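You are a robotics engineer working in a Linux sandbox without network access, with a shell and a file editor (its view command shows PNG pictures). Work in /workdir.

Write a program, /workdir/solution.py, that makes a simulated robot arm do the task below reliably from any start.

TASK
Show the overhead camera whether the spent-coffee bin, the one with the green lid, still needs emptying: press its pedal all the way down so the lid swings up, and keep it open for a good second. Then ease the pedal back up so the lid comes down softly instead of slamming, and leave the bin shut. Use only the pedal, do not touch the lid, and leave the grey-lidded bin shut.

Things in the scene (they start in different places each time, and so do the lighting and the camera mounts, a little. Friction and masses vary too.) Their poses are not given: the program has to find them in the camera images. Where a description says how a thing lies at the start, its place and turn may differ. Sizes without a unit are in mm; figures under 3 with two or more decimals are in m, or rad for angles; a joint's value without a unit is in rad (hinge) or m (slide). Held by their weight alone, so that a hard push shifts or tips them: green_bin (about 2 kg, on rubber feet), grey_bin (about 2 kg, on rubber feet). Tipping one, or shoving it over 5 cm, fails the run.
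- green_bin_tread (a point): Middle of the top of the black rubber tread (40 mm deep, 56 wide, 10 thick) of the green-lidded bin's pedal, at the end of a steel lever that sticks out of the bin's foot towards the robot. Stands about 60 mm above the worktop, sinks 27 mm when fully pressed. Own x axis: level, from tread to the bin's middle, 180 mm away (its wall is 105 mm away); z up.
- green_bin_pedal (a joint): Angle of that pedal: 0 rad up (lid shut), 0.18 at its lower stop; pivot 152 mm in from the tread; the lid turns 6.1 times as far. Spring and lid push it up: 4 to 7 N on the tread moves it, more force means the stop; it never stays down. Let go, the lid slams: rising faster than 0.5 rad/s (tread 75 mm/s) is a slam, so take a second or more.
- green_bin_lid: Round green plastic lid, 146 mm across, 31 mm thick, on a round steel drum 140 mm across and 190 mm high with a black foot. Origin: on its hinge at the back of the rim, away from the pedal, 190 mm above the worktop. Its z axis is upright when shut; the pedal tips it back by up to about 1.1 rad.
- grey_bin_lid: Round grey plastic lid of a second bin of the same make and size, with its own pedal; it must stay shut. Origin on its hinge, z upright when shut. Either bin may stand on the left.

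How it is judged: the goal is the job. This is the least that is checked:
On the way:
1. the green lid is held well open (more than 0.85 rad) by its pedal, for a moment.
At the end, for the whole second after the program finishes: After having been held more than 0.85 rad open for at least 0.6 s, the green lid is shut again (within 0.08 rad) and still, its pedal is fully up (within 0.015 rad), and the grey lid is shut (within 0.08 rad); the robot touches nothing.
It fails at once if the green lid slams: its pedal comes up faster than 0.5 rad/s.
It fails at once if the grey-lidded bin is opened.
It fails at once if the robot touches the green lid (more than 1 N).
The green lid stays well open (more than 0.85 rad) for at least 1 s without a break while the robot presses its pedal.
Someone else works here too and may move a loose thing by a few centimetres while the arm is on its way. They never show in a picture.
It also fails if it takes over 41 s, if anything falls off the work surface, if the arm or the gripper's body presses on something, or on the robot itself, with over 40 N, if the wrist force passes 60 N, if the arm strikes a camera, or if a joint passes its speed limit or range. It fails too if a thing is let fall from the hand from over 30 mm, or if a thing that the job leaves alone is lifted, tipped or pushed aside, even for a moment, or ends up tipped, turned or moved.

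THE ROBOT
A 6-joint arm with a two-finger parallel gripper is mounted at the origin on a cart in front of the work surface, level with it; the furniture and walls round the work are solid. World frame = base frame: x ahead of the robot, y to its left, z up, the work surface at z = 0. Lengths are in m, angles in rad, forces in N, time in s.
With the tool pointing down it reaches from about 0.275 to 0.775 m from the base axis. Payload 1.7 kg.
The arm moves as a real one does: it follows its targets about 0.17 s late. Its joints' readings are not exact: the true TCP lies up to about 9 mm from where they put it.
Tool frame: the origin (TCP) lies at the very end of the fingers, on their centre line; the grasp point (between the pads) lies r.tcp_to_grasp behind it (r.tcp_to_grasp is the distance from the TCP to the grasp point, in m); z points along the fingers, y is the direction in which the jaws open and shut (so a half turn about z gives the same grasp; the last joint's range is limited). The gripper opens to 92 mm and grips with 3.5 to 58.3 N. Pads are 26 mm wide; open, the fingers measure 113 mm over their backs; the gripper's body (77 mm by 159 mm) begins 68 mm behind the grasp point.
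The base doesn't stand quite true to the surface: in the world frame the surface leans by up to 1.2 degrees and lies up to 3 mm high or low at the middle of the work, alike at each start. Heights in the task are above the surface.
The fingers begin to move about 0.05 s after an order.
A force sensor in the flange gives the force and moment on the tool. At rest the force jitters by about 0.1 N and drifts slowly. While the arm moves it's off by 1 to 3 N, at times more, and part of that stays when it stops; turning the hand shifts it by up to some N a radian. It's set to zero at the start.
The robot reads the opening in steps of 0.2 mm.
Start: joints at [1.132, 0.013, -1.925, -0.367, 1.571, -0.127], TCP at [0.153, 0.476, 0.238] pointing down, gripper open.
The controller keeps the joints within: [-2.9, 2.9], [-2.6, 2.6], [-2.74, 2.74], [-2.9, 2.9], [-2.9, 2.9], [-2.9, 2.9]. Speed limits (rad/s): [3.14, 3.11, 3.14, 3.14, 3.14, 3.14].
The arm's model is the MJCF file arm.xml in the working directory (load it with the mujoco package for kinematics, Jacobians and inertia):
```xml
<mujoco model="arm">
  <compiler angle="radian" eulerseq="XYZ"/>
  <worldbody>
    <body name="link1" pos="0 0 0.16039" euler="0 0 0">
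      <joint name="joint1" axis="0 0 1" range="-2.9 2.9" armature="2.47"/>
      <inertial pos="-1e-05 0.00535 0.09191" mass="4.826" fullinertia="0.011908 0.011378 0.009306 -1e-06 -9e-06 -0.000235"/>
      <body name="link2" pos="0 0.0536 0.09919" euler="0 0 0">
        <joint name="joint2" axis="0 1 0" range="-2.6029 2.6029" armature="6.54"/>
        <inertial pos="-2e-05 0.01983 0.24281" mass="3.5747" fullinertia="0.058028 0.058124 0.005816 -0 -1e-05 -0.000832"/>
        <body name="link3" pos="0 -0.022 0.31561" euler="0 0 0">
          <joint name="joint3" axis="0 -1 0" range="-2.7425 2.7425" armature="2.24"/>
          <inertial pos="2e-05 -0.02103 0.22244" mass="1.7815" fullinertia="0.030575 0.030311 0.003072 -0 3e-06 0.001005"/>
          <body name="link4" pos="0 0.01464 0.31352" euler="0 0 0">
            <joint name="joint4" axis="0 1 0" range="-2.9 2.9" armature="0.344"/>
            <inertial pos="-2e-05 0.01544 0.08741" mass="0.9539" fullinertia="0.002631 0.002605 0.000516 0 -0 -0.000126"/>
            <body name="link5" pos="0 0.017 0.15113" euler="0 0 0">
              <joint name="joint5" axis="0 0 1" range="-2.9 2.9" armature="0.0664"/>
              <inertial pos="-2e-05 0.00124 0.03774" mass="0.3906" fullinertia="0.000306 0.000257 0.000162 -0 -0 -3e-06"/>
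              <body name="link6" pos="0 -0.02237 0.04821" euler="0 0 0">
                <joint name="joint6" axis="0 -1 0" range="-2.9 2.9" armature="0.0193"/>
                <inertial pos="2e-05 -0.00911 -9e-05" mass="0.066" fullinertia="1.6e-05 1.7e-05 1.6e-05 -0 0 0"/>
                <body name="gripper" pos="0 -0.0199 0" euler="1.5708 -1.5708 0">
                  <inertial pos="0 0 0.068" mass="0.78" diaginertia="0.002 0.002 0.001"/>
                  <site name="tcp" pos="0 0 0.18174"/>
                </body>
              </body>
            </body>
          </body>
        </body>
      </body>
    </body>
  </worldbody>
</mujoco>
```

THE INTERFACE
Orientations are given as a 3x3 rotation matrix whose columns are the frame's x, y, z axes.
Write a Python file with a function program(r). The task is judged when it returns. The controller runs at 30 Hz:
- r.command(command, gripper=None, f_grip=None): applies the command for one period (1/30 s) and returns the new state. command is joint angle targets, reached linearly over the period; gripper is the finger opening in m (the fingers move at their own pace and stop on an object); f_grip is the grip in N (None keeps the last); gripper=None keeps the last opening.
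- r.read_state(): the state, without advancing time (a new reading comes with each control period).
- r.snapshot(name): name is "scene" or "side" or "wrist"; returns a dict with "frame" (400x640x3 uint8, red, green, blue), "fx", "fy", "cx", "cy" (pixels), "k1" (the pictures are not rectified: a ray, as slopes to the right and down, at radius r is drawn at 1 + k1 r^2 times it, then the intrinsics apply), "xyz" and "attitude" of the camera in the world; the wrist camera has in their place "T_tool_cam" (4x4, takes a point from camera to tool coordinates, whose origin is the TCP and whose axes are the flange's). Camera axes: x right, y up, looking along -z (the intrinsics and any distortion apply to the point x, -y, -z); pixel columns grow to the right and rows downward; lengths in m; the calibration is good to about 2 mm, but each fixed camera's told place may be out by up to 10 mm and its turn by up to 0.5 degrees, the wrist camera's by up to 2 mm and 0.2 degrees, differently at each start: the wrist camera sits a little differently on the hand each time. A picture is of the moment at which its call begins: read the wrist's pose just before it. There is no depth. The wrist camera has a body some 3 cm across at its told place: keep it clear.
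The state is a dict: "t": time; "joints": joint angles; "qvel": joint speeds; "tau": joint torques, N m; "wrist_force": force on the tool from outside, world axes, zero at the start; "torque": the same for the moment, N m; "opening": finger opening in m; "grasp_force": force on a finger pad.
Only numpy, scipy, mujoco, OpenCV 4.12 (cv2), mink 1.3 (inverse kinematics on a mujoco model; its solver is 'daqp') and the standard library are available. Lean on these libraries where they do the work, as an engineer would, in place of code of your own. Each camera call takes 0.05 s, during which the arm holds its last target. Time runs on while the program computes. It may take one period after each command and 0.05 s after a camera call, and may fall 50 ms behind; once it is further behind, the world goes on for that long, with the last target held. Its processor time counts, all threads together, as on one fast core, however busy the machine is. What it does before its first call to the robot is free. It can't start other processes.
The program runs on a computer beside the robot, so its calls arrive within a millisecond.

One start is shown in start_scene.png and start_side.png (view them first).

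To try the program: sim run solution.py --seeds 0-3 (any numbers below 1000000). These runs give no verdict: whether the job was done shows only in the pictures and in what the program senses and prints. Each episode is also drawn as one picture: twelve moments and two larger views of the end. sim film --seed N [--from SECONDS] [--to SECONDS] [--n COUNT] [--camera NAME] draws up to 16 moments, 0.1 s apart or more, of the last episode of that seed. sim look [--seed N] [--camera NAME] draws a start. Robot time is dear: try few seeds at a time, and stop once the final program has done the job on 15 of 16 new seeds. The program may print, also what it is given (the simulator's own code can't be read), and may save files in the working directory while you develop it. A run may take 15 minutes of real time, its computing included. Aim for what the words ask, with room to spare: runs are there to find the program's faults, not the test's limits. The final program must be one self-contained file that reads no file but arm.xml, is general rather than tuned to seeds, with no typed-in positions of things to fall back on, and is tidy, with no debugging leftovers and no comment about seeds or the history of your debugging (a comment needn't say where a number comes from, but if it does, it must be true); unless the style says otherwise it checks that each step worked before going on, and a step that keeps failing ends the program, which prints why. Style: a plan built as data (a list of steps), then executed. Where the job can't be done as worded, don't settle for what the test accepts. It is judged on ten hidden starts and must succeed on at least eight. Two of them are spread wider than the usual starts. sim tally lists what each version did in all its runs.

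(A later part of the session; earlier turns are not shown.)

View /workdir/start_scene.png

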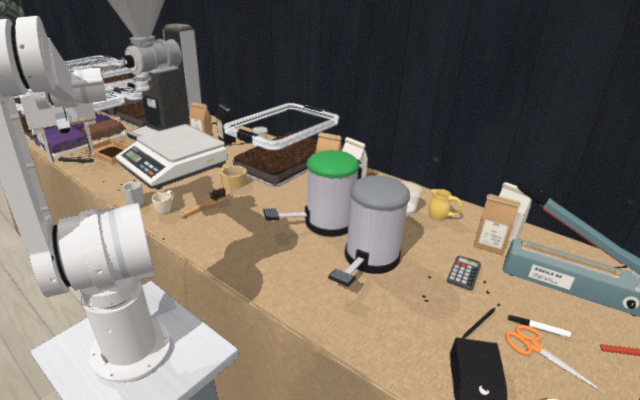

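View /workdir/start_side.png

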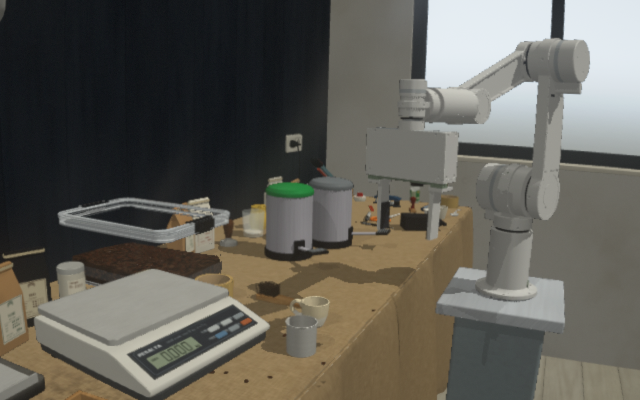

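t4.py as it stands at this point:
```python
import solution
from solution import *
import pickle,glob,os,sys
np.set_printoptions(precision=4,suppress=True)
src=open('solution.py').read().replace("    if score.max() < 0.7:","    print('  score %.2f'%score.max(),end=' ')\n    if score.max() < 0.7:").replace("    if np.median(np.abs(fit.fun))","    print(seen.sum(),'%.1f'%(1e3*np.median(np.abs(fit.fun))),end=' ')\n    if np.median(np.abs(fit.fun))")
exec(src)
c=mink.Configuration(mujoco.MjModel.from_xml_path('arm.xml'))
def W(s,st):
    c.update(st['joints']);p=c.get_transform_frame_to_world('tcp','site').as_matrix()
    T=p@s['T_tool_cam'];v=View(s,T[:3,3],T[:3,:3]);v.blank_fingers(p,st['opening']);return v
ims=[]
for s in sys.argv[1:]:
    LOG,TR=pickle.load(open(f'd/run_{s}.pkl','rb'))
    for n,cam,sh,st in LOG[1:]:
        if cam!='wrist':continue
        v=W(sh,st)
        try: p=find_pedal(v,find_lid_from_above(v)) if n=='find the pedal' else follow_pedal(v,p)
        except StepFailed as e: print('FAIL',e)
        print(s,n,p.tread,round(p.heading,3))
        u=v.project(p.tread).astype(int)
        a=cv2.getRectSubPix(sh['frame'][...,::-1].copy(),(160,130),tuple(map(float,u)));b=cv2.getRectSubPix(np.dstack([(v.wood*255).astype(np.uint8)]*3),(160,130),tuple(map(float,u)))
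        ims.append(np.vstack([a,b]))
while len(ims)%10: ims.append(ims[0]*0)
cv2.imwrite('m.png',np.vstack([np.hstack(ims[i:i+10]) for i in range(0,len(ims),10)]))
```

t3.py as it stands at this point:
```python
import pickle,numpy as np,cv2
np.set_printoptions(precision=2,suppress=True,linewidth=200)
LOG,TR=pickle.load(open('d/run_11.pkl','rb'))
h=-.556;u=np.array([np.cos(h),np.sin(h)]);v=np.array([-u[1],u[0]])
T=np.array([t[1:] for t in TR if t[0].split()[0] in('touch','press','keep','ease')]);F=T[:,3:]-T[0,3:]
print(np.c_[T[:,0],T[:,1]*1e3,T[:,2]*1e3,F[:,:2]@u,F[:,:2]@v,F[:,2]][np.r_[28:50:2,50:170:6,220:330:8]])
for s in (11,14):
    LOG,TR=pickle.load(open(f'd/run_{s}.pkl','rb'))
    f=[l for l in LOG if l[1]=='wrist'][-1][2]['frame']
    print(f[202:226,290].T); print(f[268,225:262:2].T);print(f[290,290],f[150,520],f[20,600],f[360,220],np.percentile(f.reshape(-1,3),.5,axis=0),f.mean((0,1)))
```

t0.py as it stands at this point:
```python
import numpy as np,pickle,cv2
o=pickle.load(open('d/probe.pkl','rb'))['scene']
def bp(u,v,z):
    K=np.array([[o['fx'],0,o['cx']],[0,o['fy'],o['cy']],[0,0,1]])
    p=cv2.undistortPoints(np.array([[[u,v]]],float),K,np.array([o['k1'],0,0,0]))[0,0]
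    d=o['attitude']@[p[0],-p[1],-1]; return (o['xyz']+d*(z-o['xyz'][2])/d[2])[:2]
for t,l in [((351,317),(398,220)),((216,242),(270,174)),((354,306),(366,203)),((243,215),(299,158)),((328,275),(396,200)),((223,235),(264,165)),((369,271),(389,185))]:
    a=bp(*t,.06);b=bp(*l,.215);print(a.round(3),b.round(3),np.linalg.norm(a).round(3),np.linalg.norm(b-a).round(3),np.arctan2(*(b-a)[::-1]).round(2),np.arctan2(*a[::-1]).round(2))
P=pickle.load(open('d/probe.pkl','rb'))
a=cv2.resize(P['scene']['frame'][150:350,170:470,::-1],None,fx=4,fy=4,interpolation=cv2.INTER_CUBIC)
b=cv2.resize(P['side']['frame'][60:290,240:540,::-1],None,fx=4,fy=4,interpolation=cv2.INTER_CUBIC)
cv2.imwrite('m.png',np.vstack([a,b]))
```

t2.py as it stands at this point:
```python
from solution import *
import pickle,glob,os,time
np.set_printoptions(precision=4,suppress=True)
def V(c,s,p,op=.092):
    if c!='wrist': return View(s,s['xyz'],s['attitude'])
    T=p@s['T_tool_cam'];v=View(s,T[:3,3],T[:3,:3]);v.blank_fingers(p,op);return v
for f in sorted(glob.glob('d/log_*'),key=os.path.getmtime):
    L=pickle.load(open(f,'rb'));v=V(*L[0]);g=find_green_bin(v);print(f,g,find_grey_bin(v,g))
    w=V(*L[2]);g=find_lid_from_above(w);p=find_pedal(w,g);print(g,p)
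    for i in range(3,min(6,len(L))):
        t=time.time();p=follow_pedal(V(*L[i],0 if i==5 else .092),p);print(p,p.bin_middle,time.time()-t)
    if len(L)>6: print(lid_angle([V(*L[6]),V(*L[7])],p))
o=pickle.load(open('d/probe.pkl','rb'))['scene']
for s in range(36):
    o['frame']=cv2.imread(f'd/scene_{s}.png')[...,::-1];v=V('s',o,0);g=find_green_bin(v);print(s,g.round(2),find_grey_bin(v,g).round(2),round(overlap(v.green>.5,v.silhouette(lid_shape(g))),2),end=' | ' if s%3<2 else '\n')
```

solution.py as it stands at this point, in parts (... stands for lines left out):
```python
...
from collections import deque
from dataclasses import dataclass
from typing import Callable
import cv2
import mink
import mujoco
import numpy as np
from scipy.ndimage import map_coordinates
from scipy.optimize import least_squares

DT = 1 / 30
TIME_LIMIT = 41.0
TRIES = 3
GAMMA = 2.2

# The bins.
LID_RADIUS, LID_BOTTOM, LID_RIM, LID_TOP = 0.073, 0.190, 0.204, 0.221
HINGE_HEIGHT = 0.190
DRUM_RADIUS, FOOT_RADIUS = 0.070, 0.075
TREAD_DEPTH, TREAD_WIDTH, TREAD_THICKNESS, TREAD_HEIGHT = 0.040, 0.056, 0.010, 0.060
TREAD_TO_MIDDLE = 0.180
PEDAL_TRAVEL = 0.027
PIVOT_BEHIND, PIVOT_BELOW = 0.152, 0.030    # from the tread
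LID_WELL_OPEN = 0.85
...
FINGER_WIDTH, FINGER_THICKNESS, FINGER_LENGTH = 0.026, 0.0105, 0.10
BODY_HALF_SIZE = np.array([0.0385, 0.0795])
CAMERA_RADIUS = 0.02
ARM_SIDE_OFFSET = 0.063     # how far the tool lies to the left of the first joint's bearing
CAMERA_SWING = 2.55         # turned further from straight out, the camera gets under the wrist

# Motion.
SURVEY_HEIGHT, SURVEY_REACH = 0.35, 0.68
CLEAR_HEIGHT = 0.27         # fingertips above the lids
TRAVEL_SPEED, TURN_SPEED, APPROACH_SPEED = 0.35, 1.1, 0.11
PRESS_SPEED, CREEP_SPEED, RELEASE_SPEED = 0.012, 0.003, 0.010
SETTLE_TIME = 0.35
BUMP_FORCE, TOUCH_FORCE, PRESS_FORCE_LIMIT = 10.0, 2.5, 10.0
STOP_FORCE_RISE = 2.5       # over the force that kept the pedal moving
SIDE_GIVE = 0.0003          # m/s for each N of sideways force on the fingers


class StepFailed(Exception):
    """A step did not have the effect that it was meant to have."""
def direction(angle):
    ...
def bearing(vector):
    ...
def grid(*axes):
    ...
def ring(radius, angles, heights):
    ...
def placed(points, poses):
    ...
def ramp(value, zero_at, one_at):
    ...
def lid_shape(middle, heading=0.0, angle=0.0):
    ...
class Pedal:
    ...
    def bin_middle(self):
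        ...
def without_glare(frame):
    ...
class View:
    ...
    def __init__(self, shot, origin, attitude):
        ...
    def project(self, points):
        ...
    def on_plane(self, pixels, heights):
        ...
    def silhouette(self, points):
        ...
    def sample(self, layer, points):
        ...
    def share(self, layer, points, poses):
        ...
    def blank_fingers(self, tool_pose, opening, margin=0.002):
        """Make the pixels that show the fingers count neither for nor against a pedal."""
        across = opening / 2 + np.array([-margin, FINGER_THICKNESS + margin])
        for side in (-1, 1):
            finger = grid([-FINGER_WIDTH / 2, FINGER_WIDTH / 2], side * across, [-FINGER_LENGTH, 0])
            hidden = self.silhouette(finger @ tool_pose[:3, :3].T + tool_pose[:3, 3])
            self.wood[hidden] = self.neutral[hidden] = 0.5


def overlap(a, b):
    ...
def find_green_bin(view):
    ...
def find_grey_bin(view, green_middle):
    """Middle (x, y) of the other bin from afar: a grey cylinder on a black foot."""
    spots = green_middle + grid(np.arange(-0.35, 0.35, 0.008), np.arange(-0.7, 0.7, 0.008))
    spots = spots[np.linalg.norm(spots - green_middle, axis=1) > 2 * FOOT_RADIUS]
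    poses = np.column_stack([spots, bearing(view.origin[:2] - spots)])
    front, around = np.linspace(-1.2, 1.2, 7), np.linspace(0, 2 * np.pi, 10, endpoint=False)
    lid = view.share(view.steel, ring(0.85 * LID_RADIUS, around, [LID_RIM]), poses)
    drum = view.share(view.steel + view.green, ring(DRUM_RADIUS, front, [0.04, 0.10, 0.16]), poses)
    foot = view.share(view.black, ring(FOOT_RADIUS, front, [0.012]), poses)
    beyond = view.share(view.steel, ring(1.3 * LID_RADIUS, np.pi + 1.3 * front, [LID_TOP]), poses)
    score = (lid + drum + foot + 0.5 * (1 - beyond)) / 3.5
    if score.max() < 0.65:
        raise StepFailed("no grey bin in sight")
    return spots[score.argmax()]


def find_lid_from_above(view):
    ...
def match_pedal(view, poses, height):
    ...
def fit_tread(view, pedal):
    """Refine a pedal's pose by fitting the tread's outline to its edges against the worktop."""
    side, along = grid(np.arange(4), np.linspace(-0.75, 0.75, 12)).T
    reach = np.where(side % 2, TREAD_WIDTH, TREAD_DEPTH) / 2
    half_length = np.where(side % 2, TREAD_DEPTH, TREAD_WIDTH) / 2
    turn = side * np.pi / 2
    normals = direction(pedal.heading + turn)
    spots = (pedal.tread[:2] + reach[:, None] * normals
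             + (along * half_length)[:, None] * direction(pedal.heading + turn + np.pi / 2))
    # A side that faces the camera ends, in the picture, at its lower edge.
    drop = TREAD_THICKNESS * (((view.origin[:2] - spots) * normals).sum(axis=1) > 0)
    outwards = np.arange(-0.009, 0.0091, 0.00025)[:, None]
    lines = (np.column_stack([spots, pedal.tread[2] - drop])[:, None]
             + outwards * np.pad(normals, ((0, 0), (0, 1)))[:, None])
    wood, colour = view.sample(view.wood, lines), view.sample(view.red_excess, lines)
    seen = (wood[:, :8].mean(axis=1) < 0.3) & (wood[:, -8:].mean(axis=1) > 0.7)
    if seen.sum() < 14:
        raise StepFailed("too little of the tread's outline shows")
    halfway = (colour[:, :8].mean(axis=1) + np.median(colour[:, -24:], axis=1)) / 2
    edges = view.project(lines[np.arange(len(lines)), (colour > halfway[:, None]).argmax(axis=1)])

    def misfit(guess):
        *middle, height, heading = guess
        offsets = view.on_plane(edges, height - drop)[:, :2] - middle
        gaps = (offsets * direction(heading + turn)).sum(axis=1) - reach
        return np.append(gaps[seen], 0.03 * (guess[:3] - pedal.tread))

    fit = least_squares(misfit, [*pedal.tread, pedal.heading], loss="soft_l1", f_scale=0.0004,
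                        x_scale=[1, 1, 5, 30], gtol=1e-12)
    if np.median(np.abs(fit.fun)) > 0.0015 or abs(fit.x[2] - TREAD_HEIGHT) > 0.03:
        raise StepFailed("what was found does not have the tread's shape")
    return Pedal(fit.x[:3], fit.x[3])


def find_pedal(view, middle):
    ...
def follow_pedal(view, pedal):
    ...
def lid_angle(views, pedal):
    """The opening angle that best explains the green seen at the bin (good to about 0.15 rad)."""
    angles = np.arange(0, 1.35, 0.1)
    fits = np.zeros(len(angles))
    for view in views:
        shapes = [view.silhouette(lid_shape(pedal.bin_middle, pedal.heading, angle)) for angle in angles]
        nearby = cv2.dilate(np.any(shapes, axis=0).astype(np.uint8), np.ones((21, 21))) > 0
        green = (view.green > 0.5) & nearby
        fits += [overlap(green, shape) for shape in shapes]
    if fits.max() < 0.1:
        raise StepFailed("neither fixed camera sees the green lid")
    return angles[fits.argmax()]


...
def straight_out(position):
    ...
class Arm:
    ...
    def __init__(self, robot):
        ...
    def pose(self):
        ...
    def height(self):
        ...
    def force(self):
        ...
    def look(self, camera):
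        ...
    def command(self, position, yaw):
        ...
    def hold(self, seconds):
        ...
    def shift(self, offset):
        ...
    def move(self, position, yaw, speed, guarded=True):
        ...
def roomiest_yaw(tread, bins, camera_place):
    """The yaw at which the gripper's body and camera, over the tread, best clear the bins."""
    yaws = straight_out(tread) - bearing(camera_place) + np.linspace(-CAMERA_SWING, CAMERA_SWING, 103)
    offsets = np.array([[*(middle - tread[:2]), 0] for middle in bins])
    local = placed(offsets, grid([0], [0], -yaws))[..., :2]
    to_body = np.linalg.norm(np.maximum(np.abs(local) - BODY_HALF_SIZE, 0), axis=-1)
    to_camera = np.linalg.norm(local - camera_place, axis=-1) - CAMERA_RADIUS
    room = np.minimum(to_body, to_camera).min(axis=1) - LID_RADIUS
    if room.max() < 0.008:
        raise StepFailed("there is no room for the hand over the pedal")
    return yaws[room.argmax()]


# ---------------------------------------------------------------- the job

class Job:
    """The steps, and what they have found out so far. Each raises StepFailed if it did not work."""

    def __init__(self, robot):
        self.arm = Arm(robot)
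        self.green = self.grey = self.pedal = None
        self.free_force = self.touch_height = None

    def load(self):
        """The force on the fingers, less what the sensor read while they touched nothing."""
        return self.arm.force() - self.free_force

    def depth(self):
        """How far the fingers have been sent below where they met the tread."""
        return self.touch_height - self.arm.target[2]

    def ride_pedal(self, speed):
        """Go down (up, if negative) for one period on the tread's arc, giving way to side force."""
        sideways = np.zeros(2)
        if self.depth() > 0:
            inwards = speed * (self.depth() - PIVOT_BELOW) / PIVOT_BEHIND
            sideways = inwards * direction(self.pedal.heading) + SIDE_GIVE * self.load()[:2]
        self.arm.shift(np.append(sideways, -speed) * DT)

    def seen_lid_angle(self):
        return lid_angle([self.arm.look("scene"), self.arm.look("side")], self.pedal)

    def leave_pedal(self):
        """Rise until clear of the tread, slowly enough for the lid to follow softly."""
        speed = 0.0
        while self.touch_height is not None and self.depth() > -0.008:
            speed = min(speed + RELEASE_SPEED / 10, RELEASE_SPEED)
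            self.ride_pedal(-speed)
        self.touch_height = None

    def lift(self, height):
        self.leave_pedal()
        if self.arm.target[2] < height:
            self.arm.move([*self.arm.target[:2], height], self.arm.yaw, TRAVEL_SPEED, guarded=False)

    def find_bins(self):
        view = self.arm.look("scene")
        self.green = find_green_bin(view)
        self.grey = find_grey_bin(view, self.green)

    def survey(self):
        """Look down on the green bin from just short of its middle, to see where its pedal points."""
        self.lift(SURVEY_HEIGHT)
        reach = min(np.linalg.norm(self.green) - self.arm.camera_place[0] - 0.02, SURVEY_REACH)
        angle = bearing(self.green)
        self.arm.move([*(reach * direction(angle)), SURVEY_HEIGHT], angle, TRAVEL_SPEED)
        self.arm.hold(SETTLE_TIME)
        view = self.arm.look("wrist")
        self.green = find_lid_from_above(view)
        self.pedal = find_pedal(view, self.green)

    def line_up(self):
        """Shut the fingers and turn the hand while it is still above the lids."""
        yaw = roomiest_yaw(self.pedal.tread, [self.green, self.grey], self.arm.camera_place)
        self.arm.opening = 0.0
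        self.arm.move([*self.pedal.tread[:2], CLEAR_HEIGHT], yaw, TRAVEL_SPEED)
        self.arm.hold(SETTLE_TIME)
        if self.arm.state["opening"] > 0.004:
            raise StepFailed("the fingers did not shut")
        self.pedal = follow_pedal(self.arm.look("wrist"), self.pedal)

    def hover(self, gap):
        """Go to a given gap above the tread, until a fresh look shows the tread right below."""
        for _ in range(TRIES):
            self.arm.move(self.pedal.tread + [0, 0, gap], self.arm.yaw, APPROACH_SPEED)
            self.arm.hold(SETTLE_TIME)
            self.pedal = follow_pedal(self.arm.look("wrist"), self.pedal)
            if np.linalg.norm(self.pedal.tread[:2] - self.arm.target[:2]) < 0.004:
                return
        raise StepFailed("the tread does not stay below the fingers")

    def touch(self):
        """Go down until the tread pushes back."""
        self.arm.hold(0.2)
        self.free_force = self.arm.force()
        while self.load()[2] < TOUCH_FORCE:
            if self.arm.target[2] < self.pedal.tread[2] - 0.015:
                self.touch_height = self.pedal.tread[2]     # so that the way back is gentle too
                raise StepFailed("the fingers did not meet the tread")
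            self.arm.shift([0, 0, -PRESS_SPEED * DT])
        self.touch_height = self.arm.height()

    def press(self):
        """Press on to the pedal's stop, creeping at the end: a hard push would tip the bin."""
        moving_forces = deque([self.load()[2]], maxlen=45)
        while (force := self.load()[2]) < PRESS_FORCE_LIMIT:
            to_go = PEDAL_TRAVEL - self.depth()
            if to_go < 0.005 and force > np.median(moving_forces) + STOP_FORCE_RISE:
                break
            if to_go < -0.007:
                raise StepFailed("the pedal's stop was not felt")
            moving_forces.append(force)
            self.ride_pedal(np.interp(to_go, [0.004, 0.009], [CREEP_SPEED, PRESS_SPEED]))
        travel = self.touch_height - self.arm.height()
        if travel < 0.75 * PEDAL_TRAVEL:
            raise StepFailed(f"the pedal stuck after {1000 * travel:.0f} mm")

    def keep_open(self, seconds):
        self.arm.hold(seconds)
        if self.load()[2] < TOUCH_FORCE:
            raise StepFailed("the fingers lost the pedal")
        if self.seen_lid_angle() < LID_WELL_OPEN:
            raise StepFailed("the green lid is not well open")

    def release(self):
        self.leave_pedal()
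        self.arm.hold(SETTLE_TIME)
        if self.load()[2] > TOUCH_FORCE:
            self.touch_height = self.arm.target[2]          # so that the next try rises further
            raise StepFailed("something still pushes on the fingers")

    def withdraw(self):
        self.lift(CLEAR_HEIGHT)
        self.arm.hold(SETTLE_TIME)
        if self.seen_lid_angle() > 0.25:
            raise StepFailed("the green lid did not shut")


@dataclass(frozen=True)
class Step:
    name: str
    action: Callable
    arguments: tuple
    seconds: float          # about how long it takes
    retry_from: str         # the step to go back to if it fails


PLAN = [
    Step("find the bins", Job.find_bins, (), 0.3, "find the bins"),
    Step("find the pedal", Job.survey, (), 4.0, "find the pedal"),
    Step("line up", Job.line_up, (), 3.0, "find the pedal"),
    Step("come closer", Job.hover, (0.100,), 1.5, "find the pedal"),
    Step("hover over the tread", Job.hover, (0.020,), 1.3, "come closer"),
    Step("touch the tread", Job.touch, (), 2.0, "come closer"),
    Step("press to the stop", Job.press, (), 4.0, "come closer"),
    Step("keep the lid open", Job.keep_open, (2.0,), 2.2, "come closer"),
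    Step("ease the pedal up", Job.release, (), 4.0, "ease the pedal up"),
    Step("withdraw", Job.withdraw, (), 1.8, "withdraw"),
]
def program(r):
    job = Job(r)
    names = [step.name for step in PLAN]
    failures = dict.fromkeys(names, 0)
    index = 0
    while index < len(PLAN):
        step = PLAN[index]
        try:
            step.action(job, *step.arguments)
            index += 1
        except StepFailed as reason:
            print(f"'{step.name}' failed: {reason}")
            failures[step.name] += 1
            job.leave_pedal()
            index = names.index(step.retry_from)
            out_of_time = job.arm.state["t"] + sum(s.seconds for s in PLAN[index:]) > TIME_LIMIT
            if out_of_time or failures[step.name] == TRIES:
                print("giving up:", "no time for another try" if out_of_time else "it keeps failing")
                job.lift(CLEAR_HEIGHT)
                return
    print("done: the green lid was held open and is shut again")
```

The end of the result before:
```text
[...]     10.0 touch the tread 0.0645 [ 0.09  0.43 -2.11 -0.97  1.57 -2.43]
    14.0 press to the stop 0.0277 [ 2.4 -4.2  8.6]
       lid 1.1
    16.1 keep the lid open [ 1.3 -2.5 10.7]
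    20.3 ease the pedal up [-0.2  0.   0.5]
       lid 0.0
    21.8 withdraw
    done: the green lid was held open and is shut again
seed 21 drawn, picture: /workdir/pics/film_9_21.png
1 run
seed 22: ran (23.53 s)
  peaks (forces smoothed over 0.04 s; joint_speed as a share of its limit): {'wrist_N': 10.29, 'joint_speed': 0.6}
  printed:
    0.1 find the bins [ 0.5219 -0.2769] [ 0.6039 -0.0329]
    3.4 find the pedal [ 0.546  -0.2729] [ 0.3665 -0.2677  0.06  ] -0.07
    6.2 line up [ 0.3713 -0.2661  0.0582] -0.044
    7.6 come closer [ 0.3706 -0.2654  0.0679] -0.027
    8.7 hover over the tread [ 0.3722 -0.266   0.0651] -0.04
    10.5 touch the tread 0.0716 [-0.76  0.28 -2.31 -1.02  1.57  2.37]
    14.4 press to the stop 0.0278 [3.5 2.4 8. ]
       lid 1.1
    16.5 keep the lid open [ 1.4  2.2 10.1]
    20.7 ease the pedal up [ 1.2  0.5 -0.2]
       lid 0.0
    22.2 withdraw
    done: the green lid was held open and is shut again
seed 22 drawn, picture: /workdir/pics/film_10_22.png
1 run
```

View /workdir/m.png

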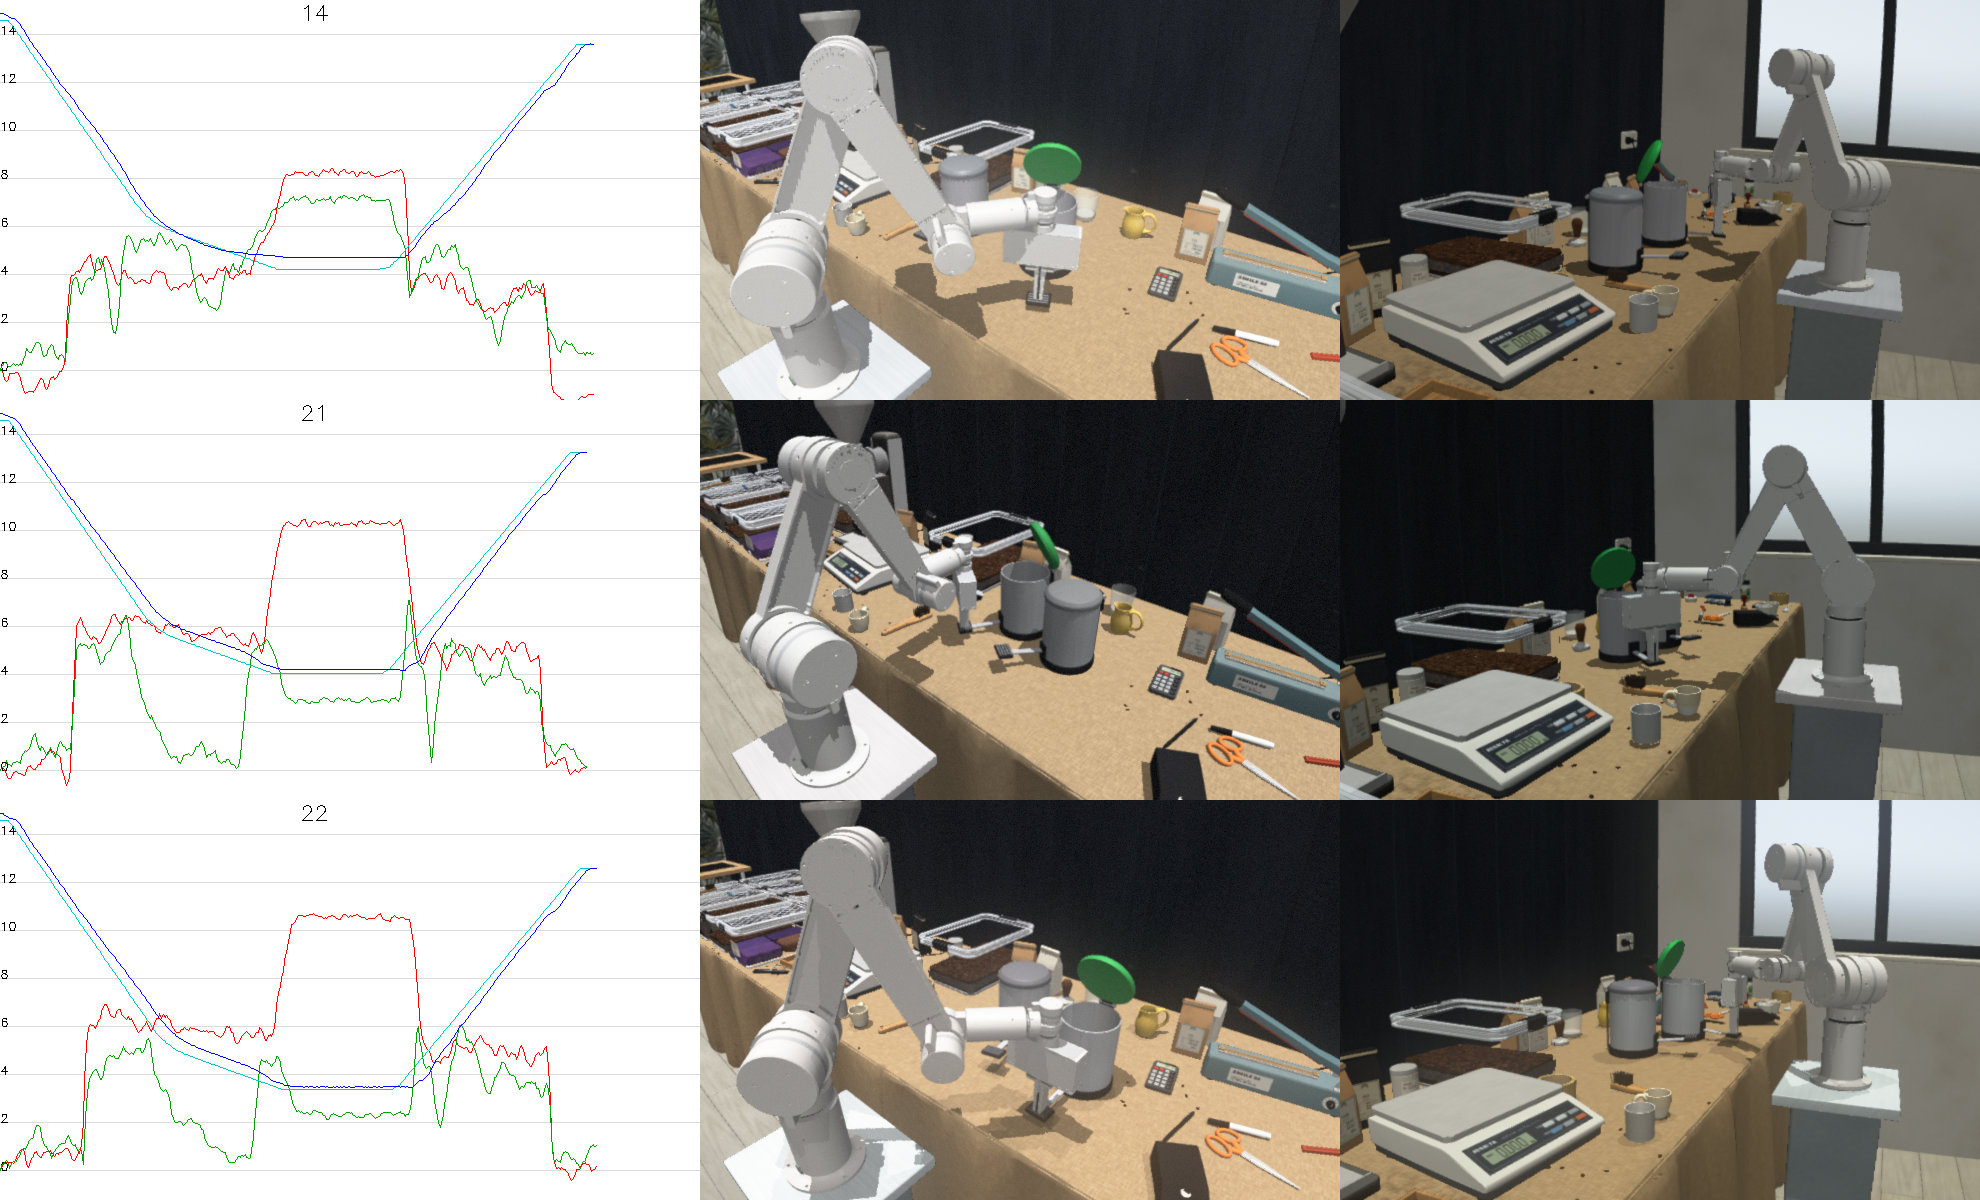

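```bash
cd /workdir; python - <<'E'
import pickle,numpy as np
for s in (11,14,21,22):
    T=np.array([t[1:] for t in pickle.load(open(f'd/run_{s}.pkl','rb'))[1] if t[0].split()[0] in('press','keep','ease')])
    print(s,'max rise mm/s',(np.diff(T[:,2])/np.diff(T[:,0])).max()*1e3)
b=open('solution.py').read()
def r(a,n):
    global b
    assert a in b,a; b=b.replace(a,n)
r("TIME_LIMIT = 41.0","TIME_BUDGET = 39.0");r("> TIME_LIMIT","> TIME_BUDGET")
r("10.0, 2.5, 10.0","10.0, 2.2, 10.0")
r("score.max() < 0.65","score.max() < 0.6")
r('''mm")

    def keep_open''','''mm")
        print(f"the pedal met its stop after {1000 * travel:.0f} mm")

    def keep_open''')
r('''        if self.seen_lid_angle() < LID_WELL_OPEN:
            raise StepFailed("the green lid is not well open")
''','''        angle = self.seen_lid_angle()
        if angle < LID_WELL_OPEN:
            raise StepFailed(f"the green lid is only about {angle:.1f} rad open")
        print(f"held the lid about {angle:.1f} rad open with {self.load()[2]:.1f} N")
''')
r(" (good to about 0.15 rad)","")
open('solution.py','w').write(b)
import cv2
exec(b.replace("    if score.max() < 0.6:","    print('%.2f'%score.max(),end=' ')\n    if score.max() < 0.6:"))
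o=pickle.load(open('d/probe.pkl','rb'))['scene']
for s in range(36):
    o['frame']=cv2.imread(f'd/scene_{s}.png')[...,::-1];v=View(o,o['xyz'],o['attitude']);find_grey_bin(v,find_green_bin(v))
E
cat > inj.py <<'E'

_n=[0]
def _touch(job):
    if not _n[0]:
        _n[0]=1
        d=np.append(0.045*direction(job.pedal.heading+np.pi/2),0); job.pedal.tread=job.pedal.tread+d
        job.arm.move(job.arm.target+d,job.arm.yaw,.1); job.arm.hold(.3)
    Job.touch(job)
def _rel(job):
    Job.release(job); p=job.pedal; job.hover(0.02); print('tread moved by',job.pedal.tread-p.tread,job.pedal.heading-p.heading)
PLAN[5]=Step("touch the tread",_touch,(),2.0,"come closer")
PLAN[8]=Step("ease the pedal up",_rel,(),4.0,"ease the pedal up")
E
cat solution.py inj.py tail.py > dbg.py; echo; sim run dbg.py --seeds 33
```

```text
11 max rise mm/s 17.094466006155415
14 max rise mm/s 13.568825686170033
21 max rise mm/s 17.065507605703058
22 max rise mm/s 15.693426523283046
0.88 0.93 0.92 0.88 0.91 0.89 0.86 0.76 0.85 0.89 0.88 0.81 0.82 0.93 0.73 0.93 0.82 0.92 0.87 0.85 0.91 0.94 0.79 0.86 0.85 0.90 0.89 0.87 0.77 0.86 0.92 0.87 0.90 0.83 0.79 0.89 
seed 33: ran (34.53 s, 0.09 s of it while the program computed)
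  peaks (forces smoothed over 0.04 s; joint_speed as a share of its limit): {'wrist_N': 9.53, 'joint_speed': 0.6}; upsets: ['green_bin was moved 18 mm at 8.2 s']
  printed:
    0.1 find the bins [ 0.6625 -0.2197] [0.6005 0.0003]
    3.6 find the pedal [ 0.6673 -0.2089] [ 0.4873 -0.2203  0.06  ] -0.0
    6.3 line up [ 0.4882 -0.2184  0.0577] 0.061
    7.8 come closer [ 0.4887 -0.2182  0.063 ] 0.047
    10.3 hover over the tread [ 0.5074 -0.2154  0.0651] 0.044
    'touch the tread' failed: the fingers did not meet the tread
    18.4 come closer [ 0.5067 -0.2153  0.0635] 0.048
    19.5 hover over the tread [ 0.5073 -0.2153  0.0648] 0.048
    20.9 touch the tread 0.0717 [-0.52  0.49 -1.96 -0.88  1.57  2.39]
    the pedal met its stop after 28 mm
    24.9 press to the stop 0.0277 [1.4 2.7 7.5]
       lid 1.1
    held the lid about 1.1 rad open with 9.0 N
    26.9 keep the lid open [-0.3  2.8  9. ]
    tread moved by [ 0.0001 -0.0004  0.0001] -0.0025178338799713984
    31.7 ease the pedal up [-0.5 -1.  -1.1]
       lid 0.0
    33.2 withdraw
    done: the green lid was held open and is shut again
seed 33 drawn, picture: /workdir/pics/film_11_33.png
1 run
```

```bash
cd /workdir; python - <<'E'
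import pickle,numpy as np
np.set_printoptions(precision=3,suppress=True)
T=np.array([t[1:] for t in pickle.load(open('d/last.pkl','rb'))[1]]);print(T[(T[:,0]>7.6)&(T[:,0]<9.2)][::3])
E
p=$(sim film --seed 33 --from 7.8 --to 9.3 --n 6 --camera side | grep -o '/workdir.*png'); cp $p m.png
```

View /workdir/m.png

```text
[[ 7.625  0.158  0.159  0.141 -2.808 -0.64 ]
 [ 7.725  0.158  0.159  0.207 -2.738 -0.577]
 [ 7.875  0.157  0.158  0.27  -2.624 -0.838]
 [ 7.975  0.15   0.158  0.168 -2.543 -0.557]
 [ 8.075  0.134  0.155 -0.048 -2.383  0.434]
 [ 8.175  0.113  0.144  0.101 -2.756  0.187]
 [ 8.275  0.095  0.126  0.628 -2.288 -0.164]
 [ 8.375  0.085  0.106  0.327 -2.042  0.027]
 [ 8.475  0.083  0.091  0.722 -1.793 -0.634]
 [ 8.575  0.083  0.084 -0.376 -1.777 -0.477]
 [ 8.675  0.083  0.083  0.61  -2.574  0.155]
 [ 8.775  0.083  0.084  0.551 -3.18  -0.32 ]
 [ 8.925  0.083  0.084  0.372 -3.272 -0.651]
 [ 9.025  0.078  0.083  0.087 -3.442 -0.421]
 [ 9.125  0.071  0.08   0.022 -3.234 -0.054]]
```

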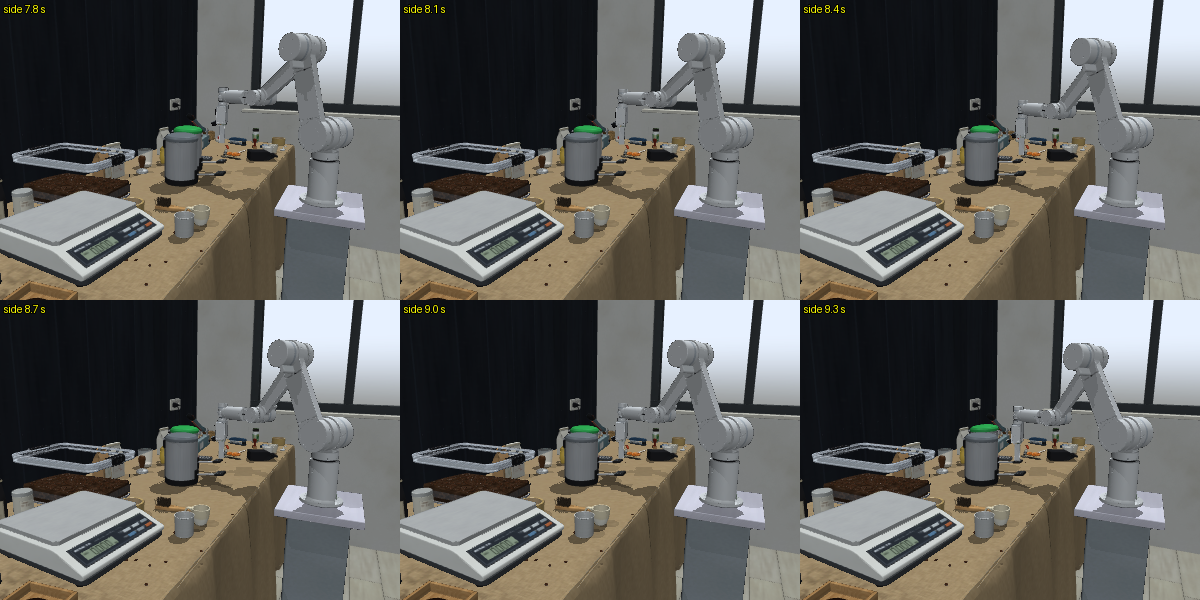

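```bash
cd /workdir; cp d/last.pkl d/run_33.pkl; python t4.py 33; python - <<'E'
import pickle,numpy as np
np.set_printoptions(precision=3,suppress=True)
T=np.array([t[1:] for t in pickle.load(open('d/last.pkl','rb'))[1]]);print(T[(T[:,0]>9.1)&(T[:,0]<10.3)][::3])
E
```

View /workdir/m.png

```text
  score 1.00 33 find the pedal [ 0.4873 -0.2203  0.06  ] -0.003
  score 0.97 44 0.4 43 0.2 33 line up [ 0.4882 -0.2184  0.0577] 0.061
  score 0.92 39 0.1 39 0.1 33 come closer [ 0.4887 -0.2182  0.063 ] 0.047
  score 0.77 21 0.1 16 0.1 33 hover over the tread [ 0.515  -0.2119  0.0461] 0.006
  score 0.87 38 0.2 38 0.1 33 hover over the tread [ 0.506  -0.2155  0.059 ] 0.043
  score 0.81 37 0.1 36 0.1 33 hover over the tread [ 0.5074 -0.2154  0.0651] 0.044
  score 1.00 44 0.3 44 0.3 33 come closer [ 0.5073 -0.2168  0.0598] 0.059
  score 0.90 38 0.2 39 0.2 33 come closer [ 0.5067 -0.2153  0.0636] 0.049
  score 0.83 35 0.2 34 0.1 33 hover over the tread [ 0.5073 -0.2153  0.0647] 0.048
  score 0.83 36 0.1 35 0.1 33 ease the pedal up [ 0.5074 -0.2156  0.0649] 0.046
[[ 9.125  0.071  0.08   0.022 -3.234 -0.054]
 [ 9.225  0.067  0.075 -0.497 -2.394 -0.263]
 [ 9.325  0.066  0.069 -4.355 -3.063  5.139]
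 [ 9.425  0.066  0.066 -4.105 -3.724  4.671]
 [ 9.525  0.066  0.065 -3.589 -3.998  5.07 ]
 [ 9.625  0.066  0.065 -3.823 -3.705  5.349]
 [ 9.775  0.068  0.066 -4.405 -3.591  5.501]
 [ 9.875  0.075  0.066 -4.063 -3.528  5.148]
 [ 9.975  0.079  0.07   2.489 -2.664  2.644]
 [10.075  0.079  0.075  0.321 -1.962  0.34 ]
 [10.175  0.079  0.078 -0.043 -1.996 -0.196]
 [10.275  0.079  0.079  0.155 -1.576 -0.436]]
```

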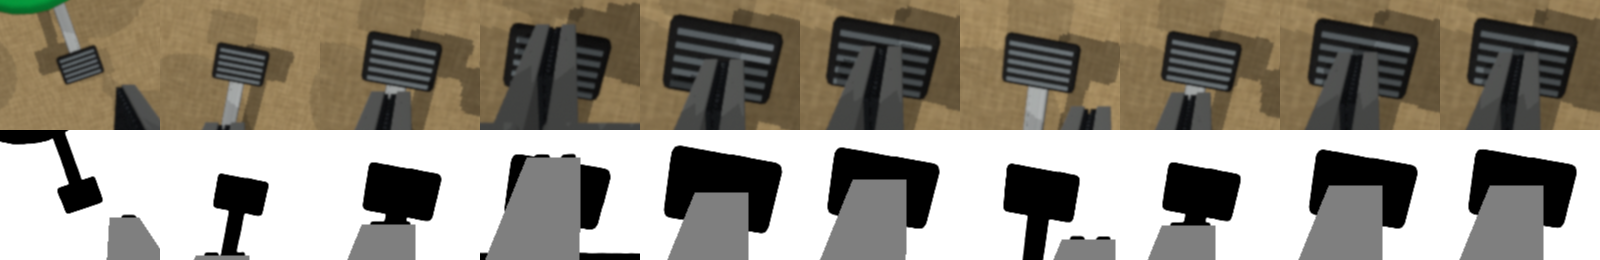

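```bash
cd /workdir; python - <<'E'
b=open('solution.py').read()
def r(a,n):
    global b
    assert a in b,a; b=b.replace(a,n)
r('''argmax(axis=1)])

''','''argmax(axis=1)])
    # Only the tread's apparent width tells its height; with an end hidden, the height is kept.
    both_ends_seen = min(seen[side == 1].sum(), seen[side == 3].sum()) >= 6
    stiffness = np.array([0.03, 0.03, 0.03 if both_ends_seen else 10.0])

''')
r("0.03 * (guess[:3]","stiffness * (guess[:3]")
r("[-FINGER_LENGTH, 0])","[-FINGER_LENGTH, 2 * margin])")
r('''        for _ in range(TRIES):
            self.arm.move(self.pedal.tread + [0, 0, gap], self''','''        height = self.pedal.tread[2] + gap
        for _ in range(TRIES + 1):
            self.arm.move([*self.pedal.tread[:2], height], self''')
r("(0.020,)","(0.026,)")
r("self.green = self.grey = self.pedal","self.green = self.green_to_grey = self.pedal")
r("        self.grey = find_grey_bin(view, self.green)\n","        # Kept as an offset, since the camera's error shifts both bins much alike.\n        self.green_to_grey = find_grey_bin(view, self.green) - self.green\n")
r("        yaw = roomiest_yaw(self.pedal.tread, [self.green, self.grey], self","        bins = [self.green, self.green + self.green_to_grey]\n        yaw = roomiest_yaw(self.pedal.tread, bins, self")
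open('solution.py','w').write(b)
E
python t4.py 33 11 21 22 | grep -E 'hover|FAIL'; sim run solution.py --seeds 100-103
```

```text
  score 0.76 21 0.1 16 0.1 33 hover over the tread [ 0.5073 -0.2155  0.0651] 0.007
  score 0.83 38 0.1 38 0.1 33 hover over the tread [ 0.506  -0.2155  0.0591] 0.042
  score 0.81 37 0.1 36 0.1 33 hover over the tread [ 0.5074 -0.2153  0.065 ] 0.044
  score 0.81 34 0.1 34 0.1 33 hover over the tread [ 0.5074 -0.2153  0.0647] 0.044
  score 0.82 33 0.2 34 0.1 11 hover over the tread [0.4608 0.2122 0.0558] -0.552
  score 0.82 33 0.2 34 0.1 21 hover over the tread [0.5008 0.1087 0.059 ] -0.613
  score 0.80 35 0.2 33 0.1 22 hover over the tread [ 0.3722 -0.2659  0.0649] -0.039
seed 100: ran (23.97 s)
  peaks (forces smoothed over 0.04 s; joint_speed as a share of its limit): {'wrist_N': 10.86, 'joint_speed': 0.6}
  printed:
    the pedal met its stop after 28 mm
    held the lid about 1.1 rad open with 10.6 N
    done: the green lid was held open and is shut again
seed 101: ran (23.97 s, 0.07 s of it while the program computed)
  peaks (forces smoothed over 0.04 s; joint_speed as a share of its limit): {'wrist_N': 9.99, 'joint_speed': 0.62}
  printed:
    the pedal met its stop after 27 mm
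    held the lid about 1.1 rad open with 10.0 N
    done: the green lid was held open and is shut again
seed 102: ran (24.5 s, 0.05 s of it while the program computed)
  peaks (forces smoothed over 0.04 s; joint_speed as a share of its limit): {'wrist_N': 10.87, 'joint_speed': 0.6}; upsets: ['green_bin was moved 26 mm at 6.8 s']
  printed:
    the pedal met its stop after 28 mm
    held the lid about 1.1 rad open with 11.0 N
    done: the green lid was held open and is shut again
seed 103: ran (24.8 s, 0.05 s of it while the program computed)
  peaks (forces smoothed over 0.04 s; joint_speed as a share of its limit): {'wrist_N': 10.57, 'joint_speed': 0.6}; upsets: ['green_bin was moved 18 mm at 7.2 s']
  printed:
    the pedal met its stop after 28 mm
    held the lid about 1.1 rad open with 10.2 N
    done: the green lid was held open and is shut again
seed 100 drawn, picture: /workdir/pics/film_15_100.png
seed 101 drawn, picture: /workdir/pics/film_15_101.png
seed 102 drawn, picture: /workdir/pics/film_15_102.png
seed 103 drawn, picture: /workdir/pics/film_15_103.png
4 run
```

View /workdir/pics/film_15_102.png

```bash
cd /workdir; sim run solution.py --seeds 104-109
```

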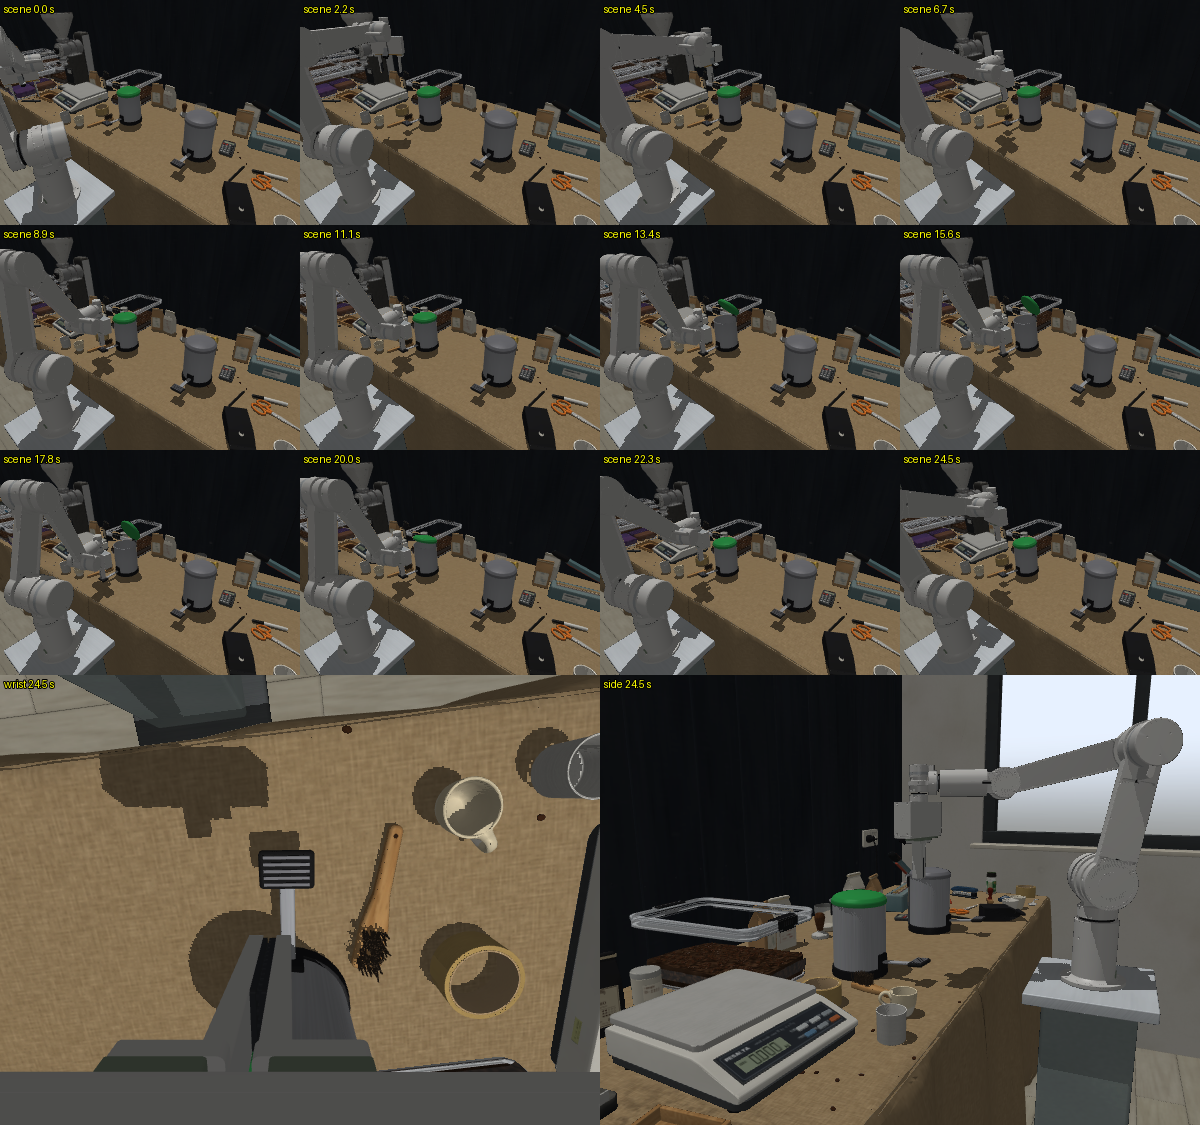

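```text
seed 104: ran (23.99 s, 0.06 s of it while the program computed)
  peaks (forces smoothed over 0.04 s; joint_speed as a share of its limit): {'wrist_N': 10.28, 'joint_speed': 0.59}
  printed:
    the pedal met its stop after 27 mm
    held the lid about 1.0 rad open with 10.7 N
    done: the green lid was held open and is shut again
seed 105: ran (24.92 s, 0.05 s of it while the program computed)
  peaks (forces smoothed over 0.04 s; joint_speed as a share of its limit): {'wrist_N': 10.16, 'joint_speed': 0.6}; upsets: ['green_bin was moved 29 mm at 7.9 s']
  printed:
    the pedal met its stop after 28 mm
    held the lid about 1.1 rad open with 10.4 N
    done: the green lid was held open and is shut again
seed 106: ran (15.23 s)
  peaks (forces smoothed over 0.04 s; joint_speed as a share of its limit): {'wrist_N': 1.15, 'joint_speed': 0.57}
  printed:
    'hover over the tread' failed: too little of the tread's outline shows
    'hover over the tread' failed: too little of the tread's outline shows
    'hover over the tread' failed: too little of the tread's outline shows
    giving up: it keeps failing
seed 107: ran (24.12 s, 0.12 s of it while the program computed)
  peaks (forces smoothed over 0.04 s; joint_speed as a share of its limit): {'wrist_N': 10.93, 'joint_speed': 0.6}
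  printed:
    the pedal met its stop after 28 mm
    held the lid about 1.2 rad open with 10.7 N
    done: the green lid was held open and is shut again
seed 108: ran (24.92 s, 0.07 s of it while the program computed)
  peaks (forces smoothed over 0.04 s; joint_speed as a share of its limit): {'wrist_N': 9.96, 'joint_speed': 0.59}; upsets: ['green_bin was moved 27 mm at 6.8 s']
  printed:
    the pedal met its stop after 28 mm
    held the lid about 1.0 rad open with 10.0 N
    done: the green lid was held open and is shut again
seed 109: ran (23.48 s, 0.05 s of it while the program computed)
  peaks (forces smoothed over 0.04 s; joint_speed as a share of its limit): {'wrist_N': 13.01, 'joint_speed': 0.6}
  printed:
    the pedal met its stop after 27 mm
    held the lid about 1.1 rad open with 9.3 N
    done: the green lid was held open and is shut again
seed 104 drawn, picture: /workdir/pics/film_21_104.png
seed 105 drawn, picture: /workdir/pics/film_21_105.png
seed 106 drawn, picture: /workdir/pics/film_21_106.png
seed 107 drawn, picture: /workdir/pics/film_21_107.png
seed 108 drawn, picture: /workdir/pics/film_21_108.png
seed 109 drawn, picture: /workdir/pics/film_21_109.png
6 run
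```

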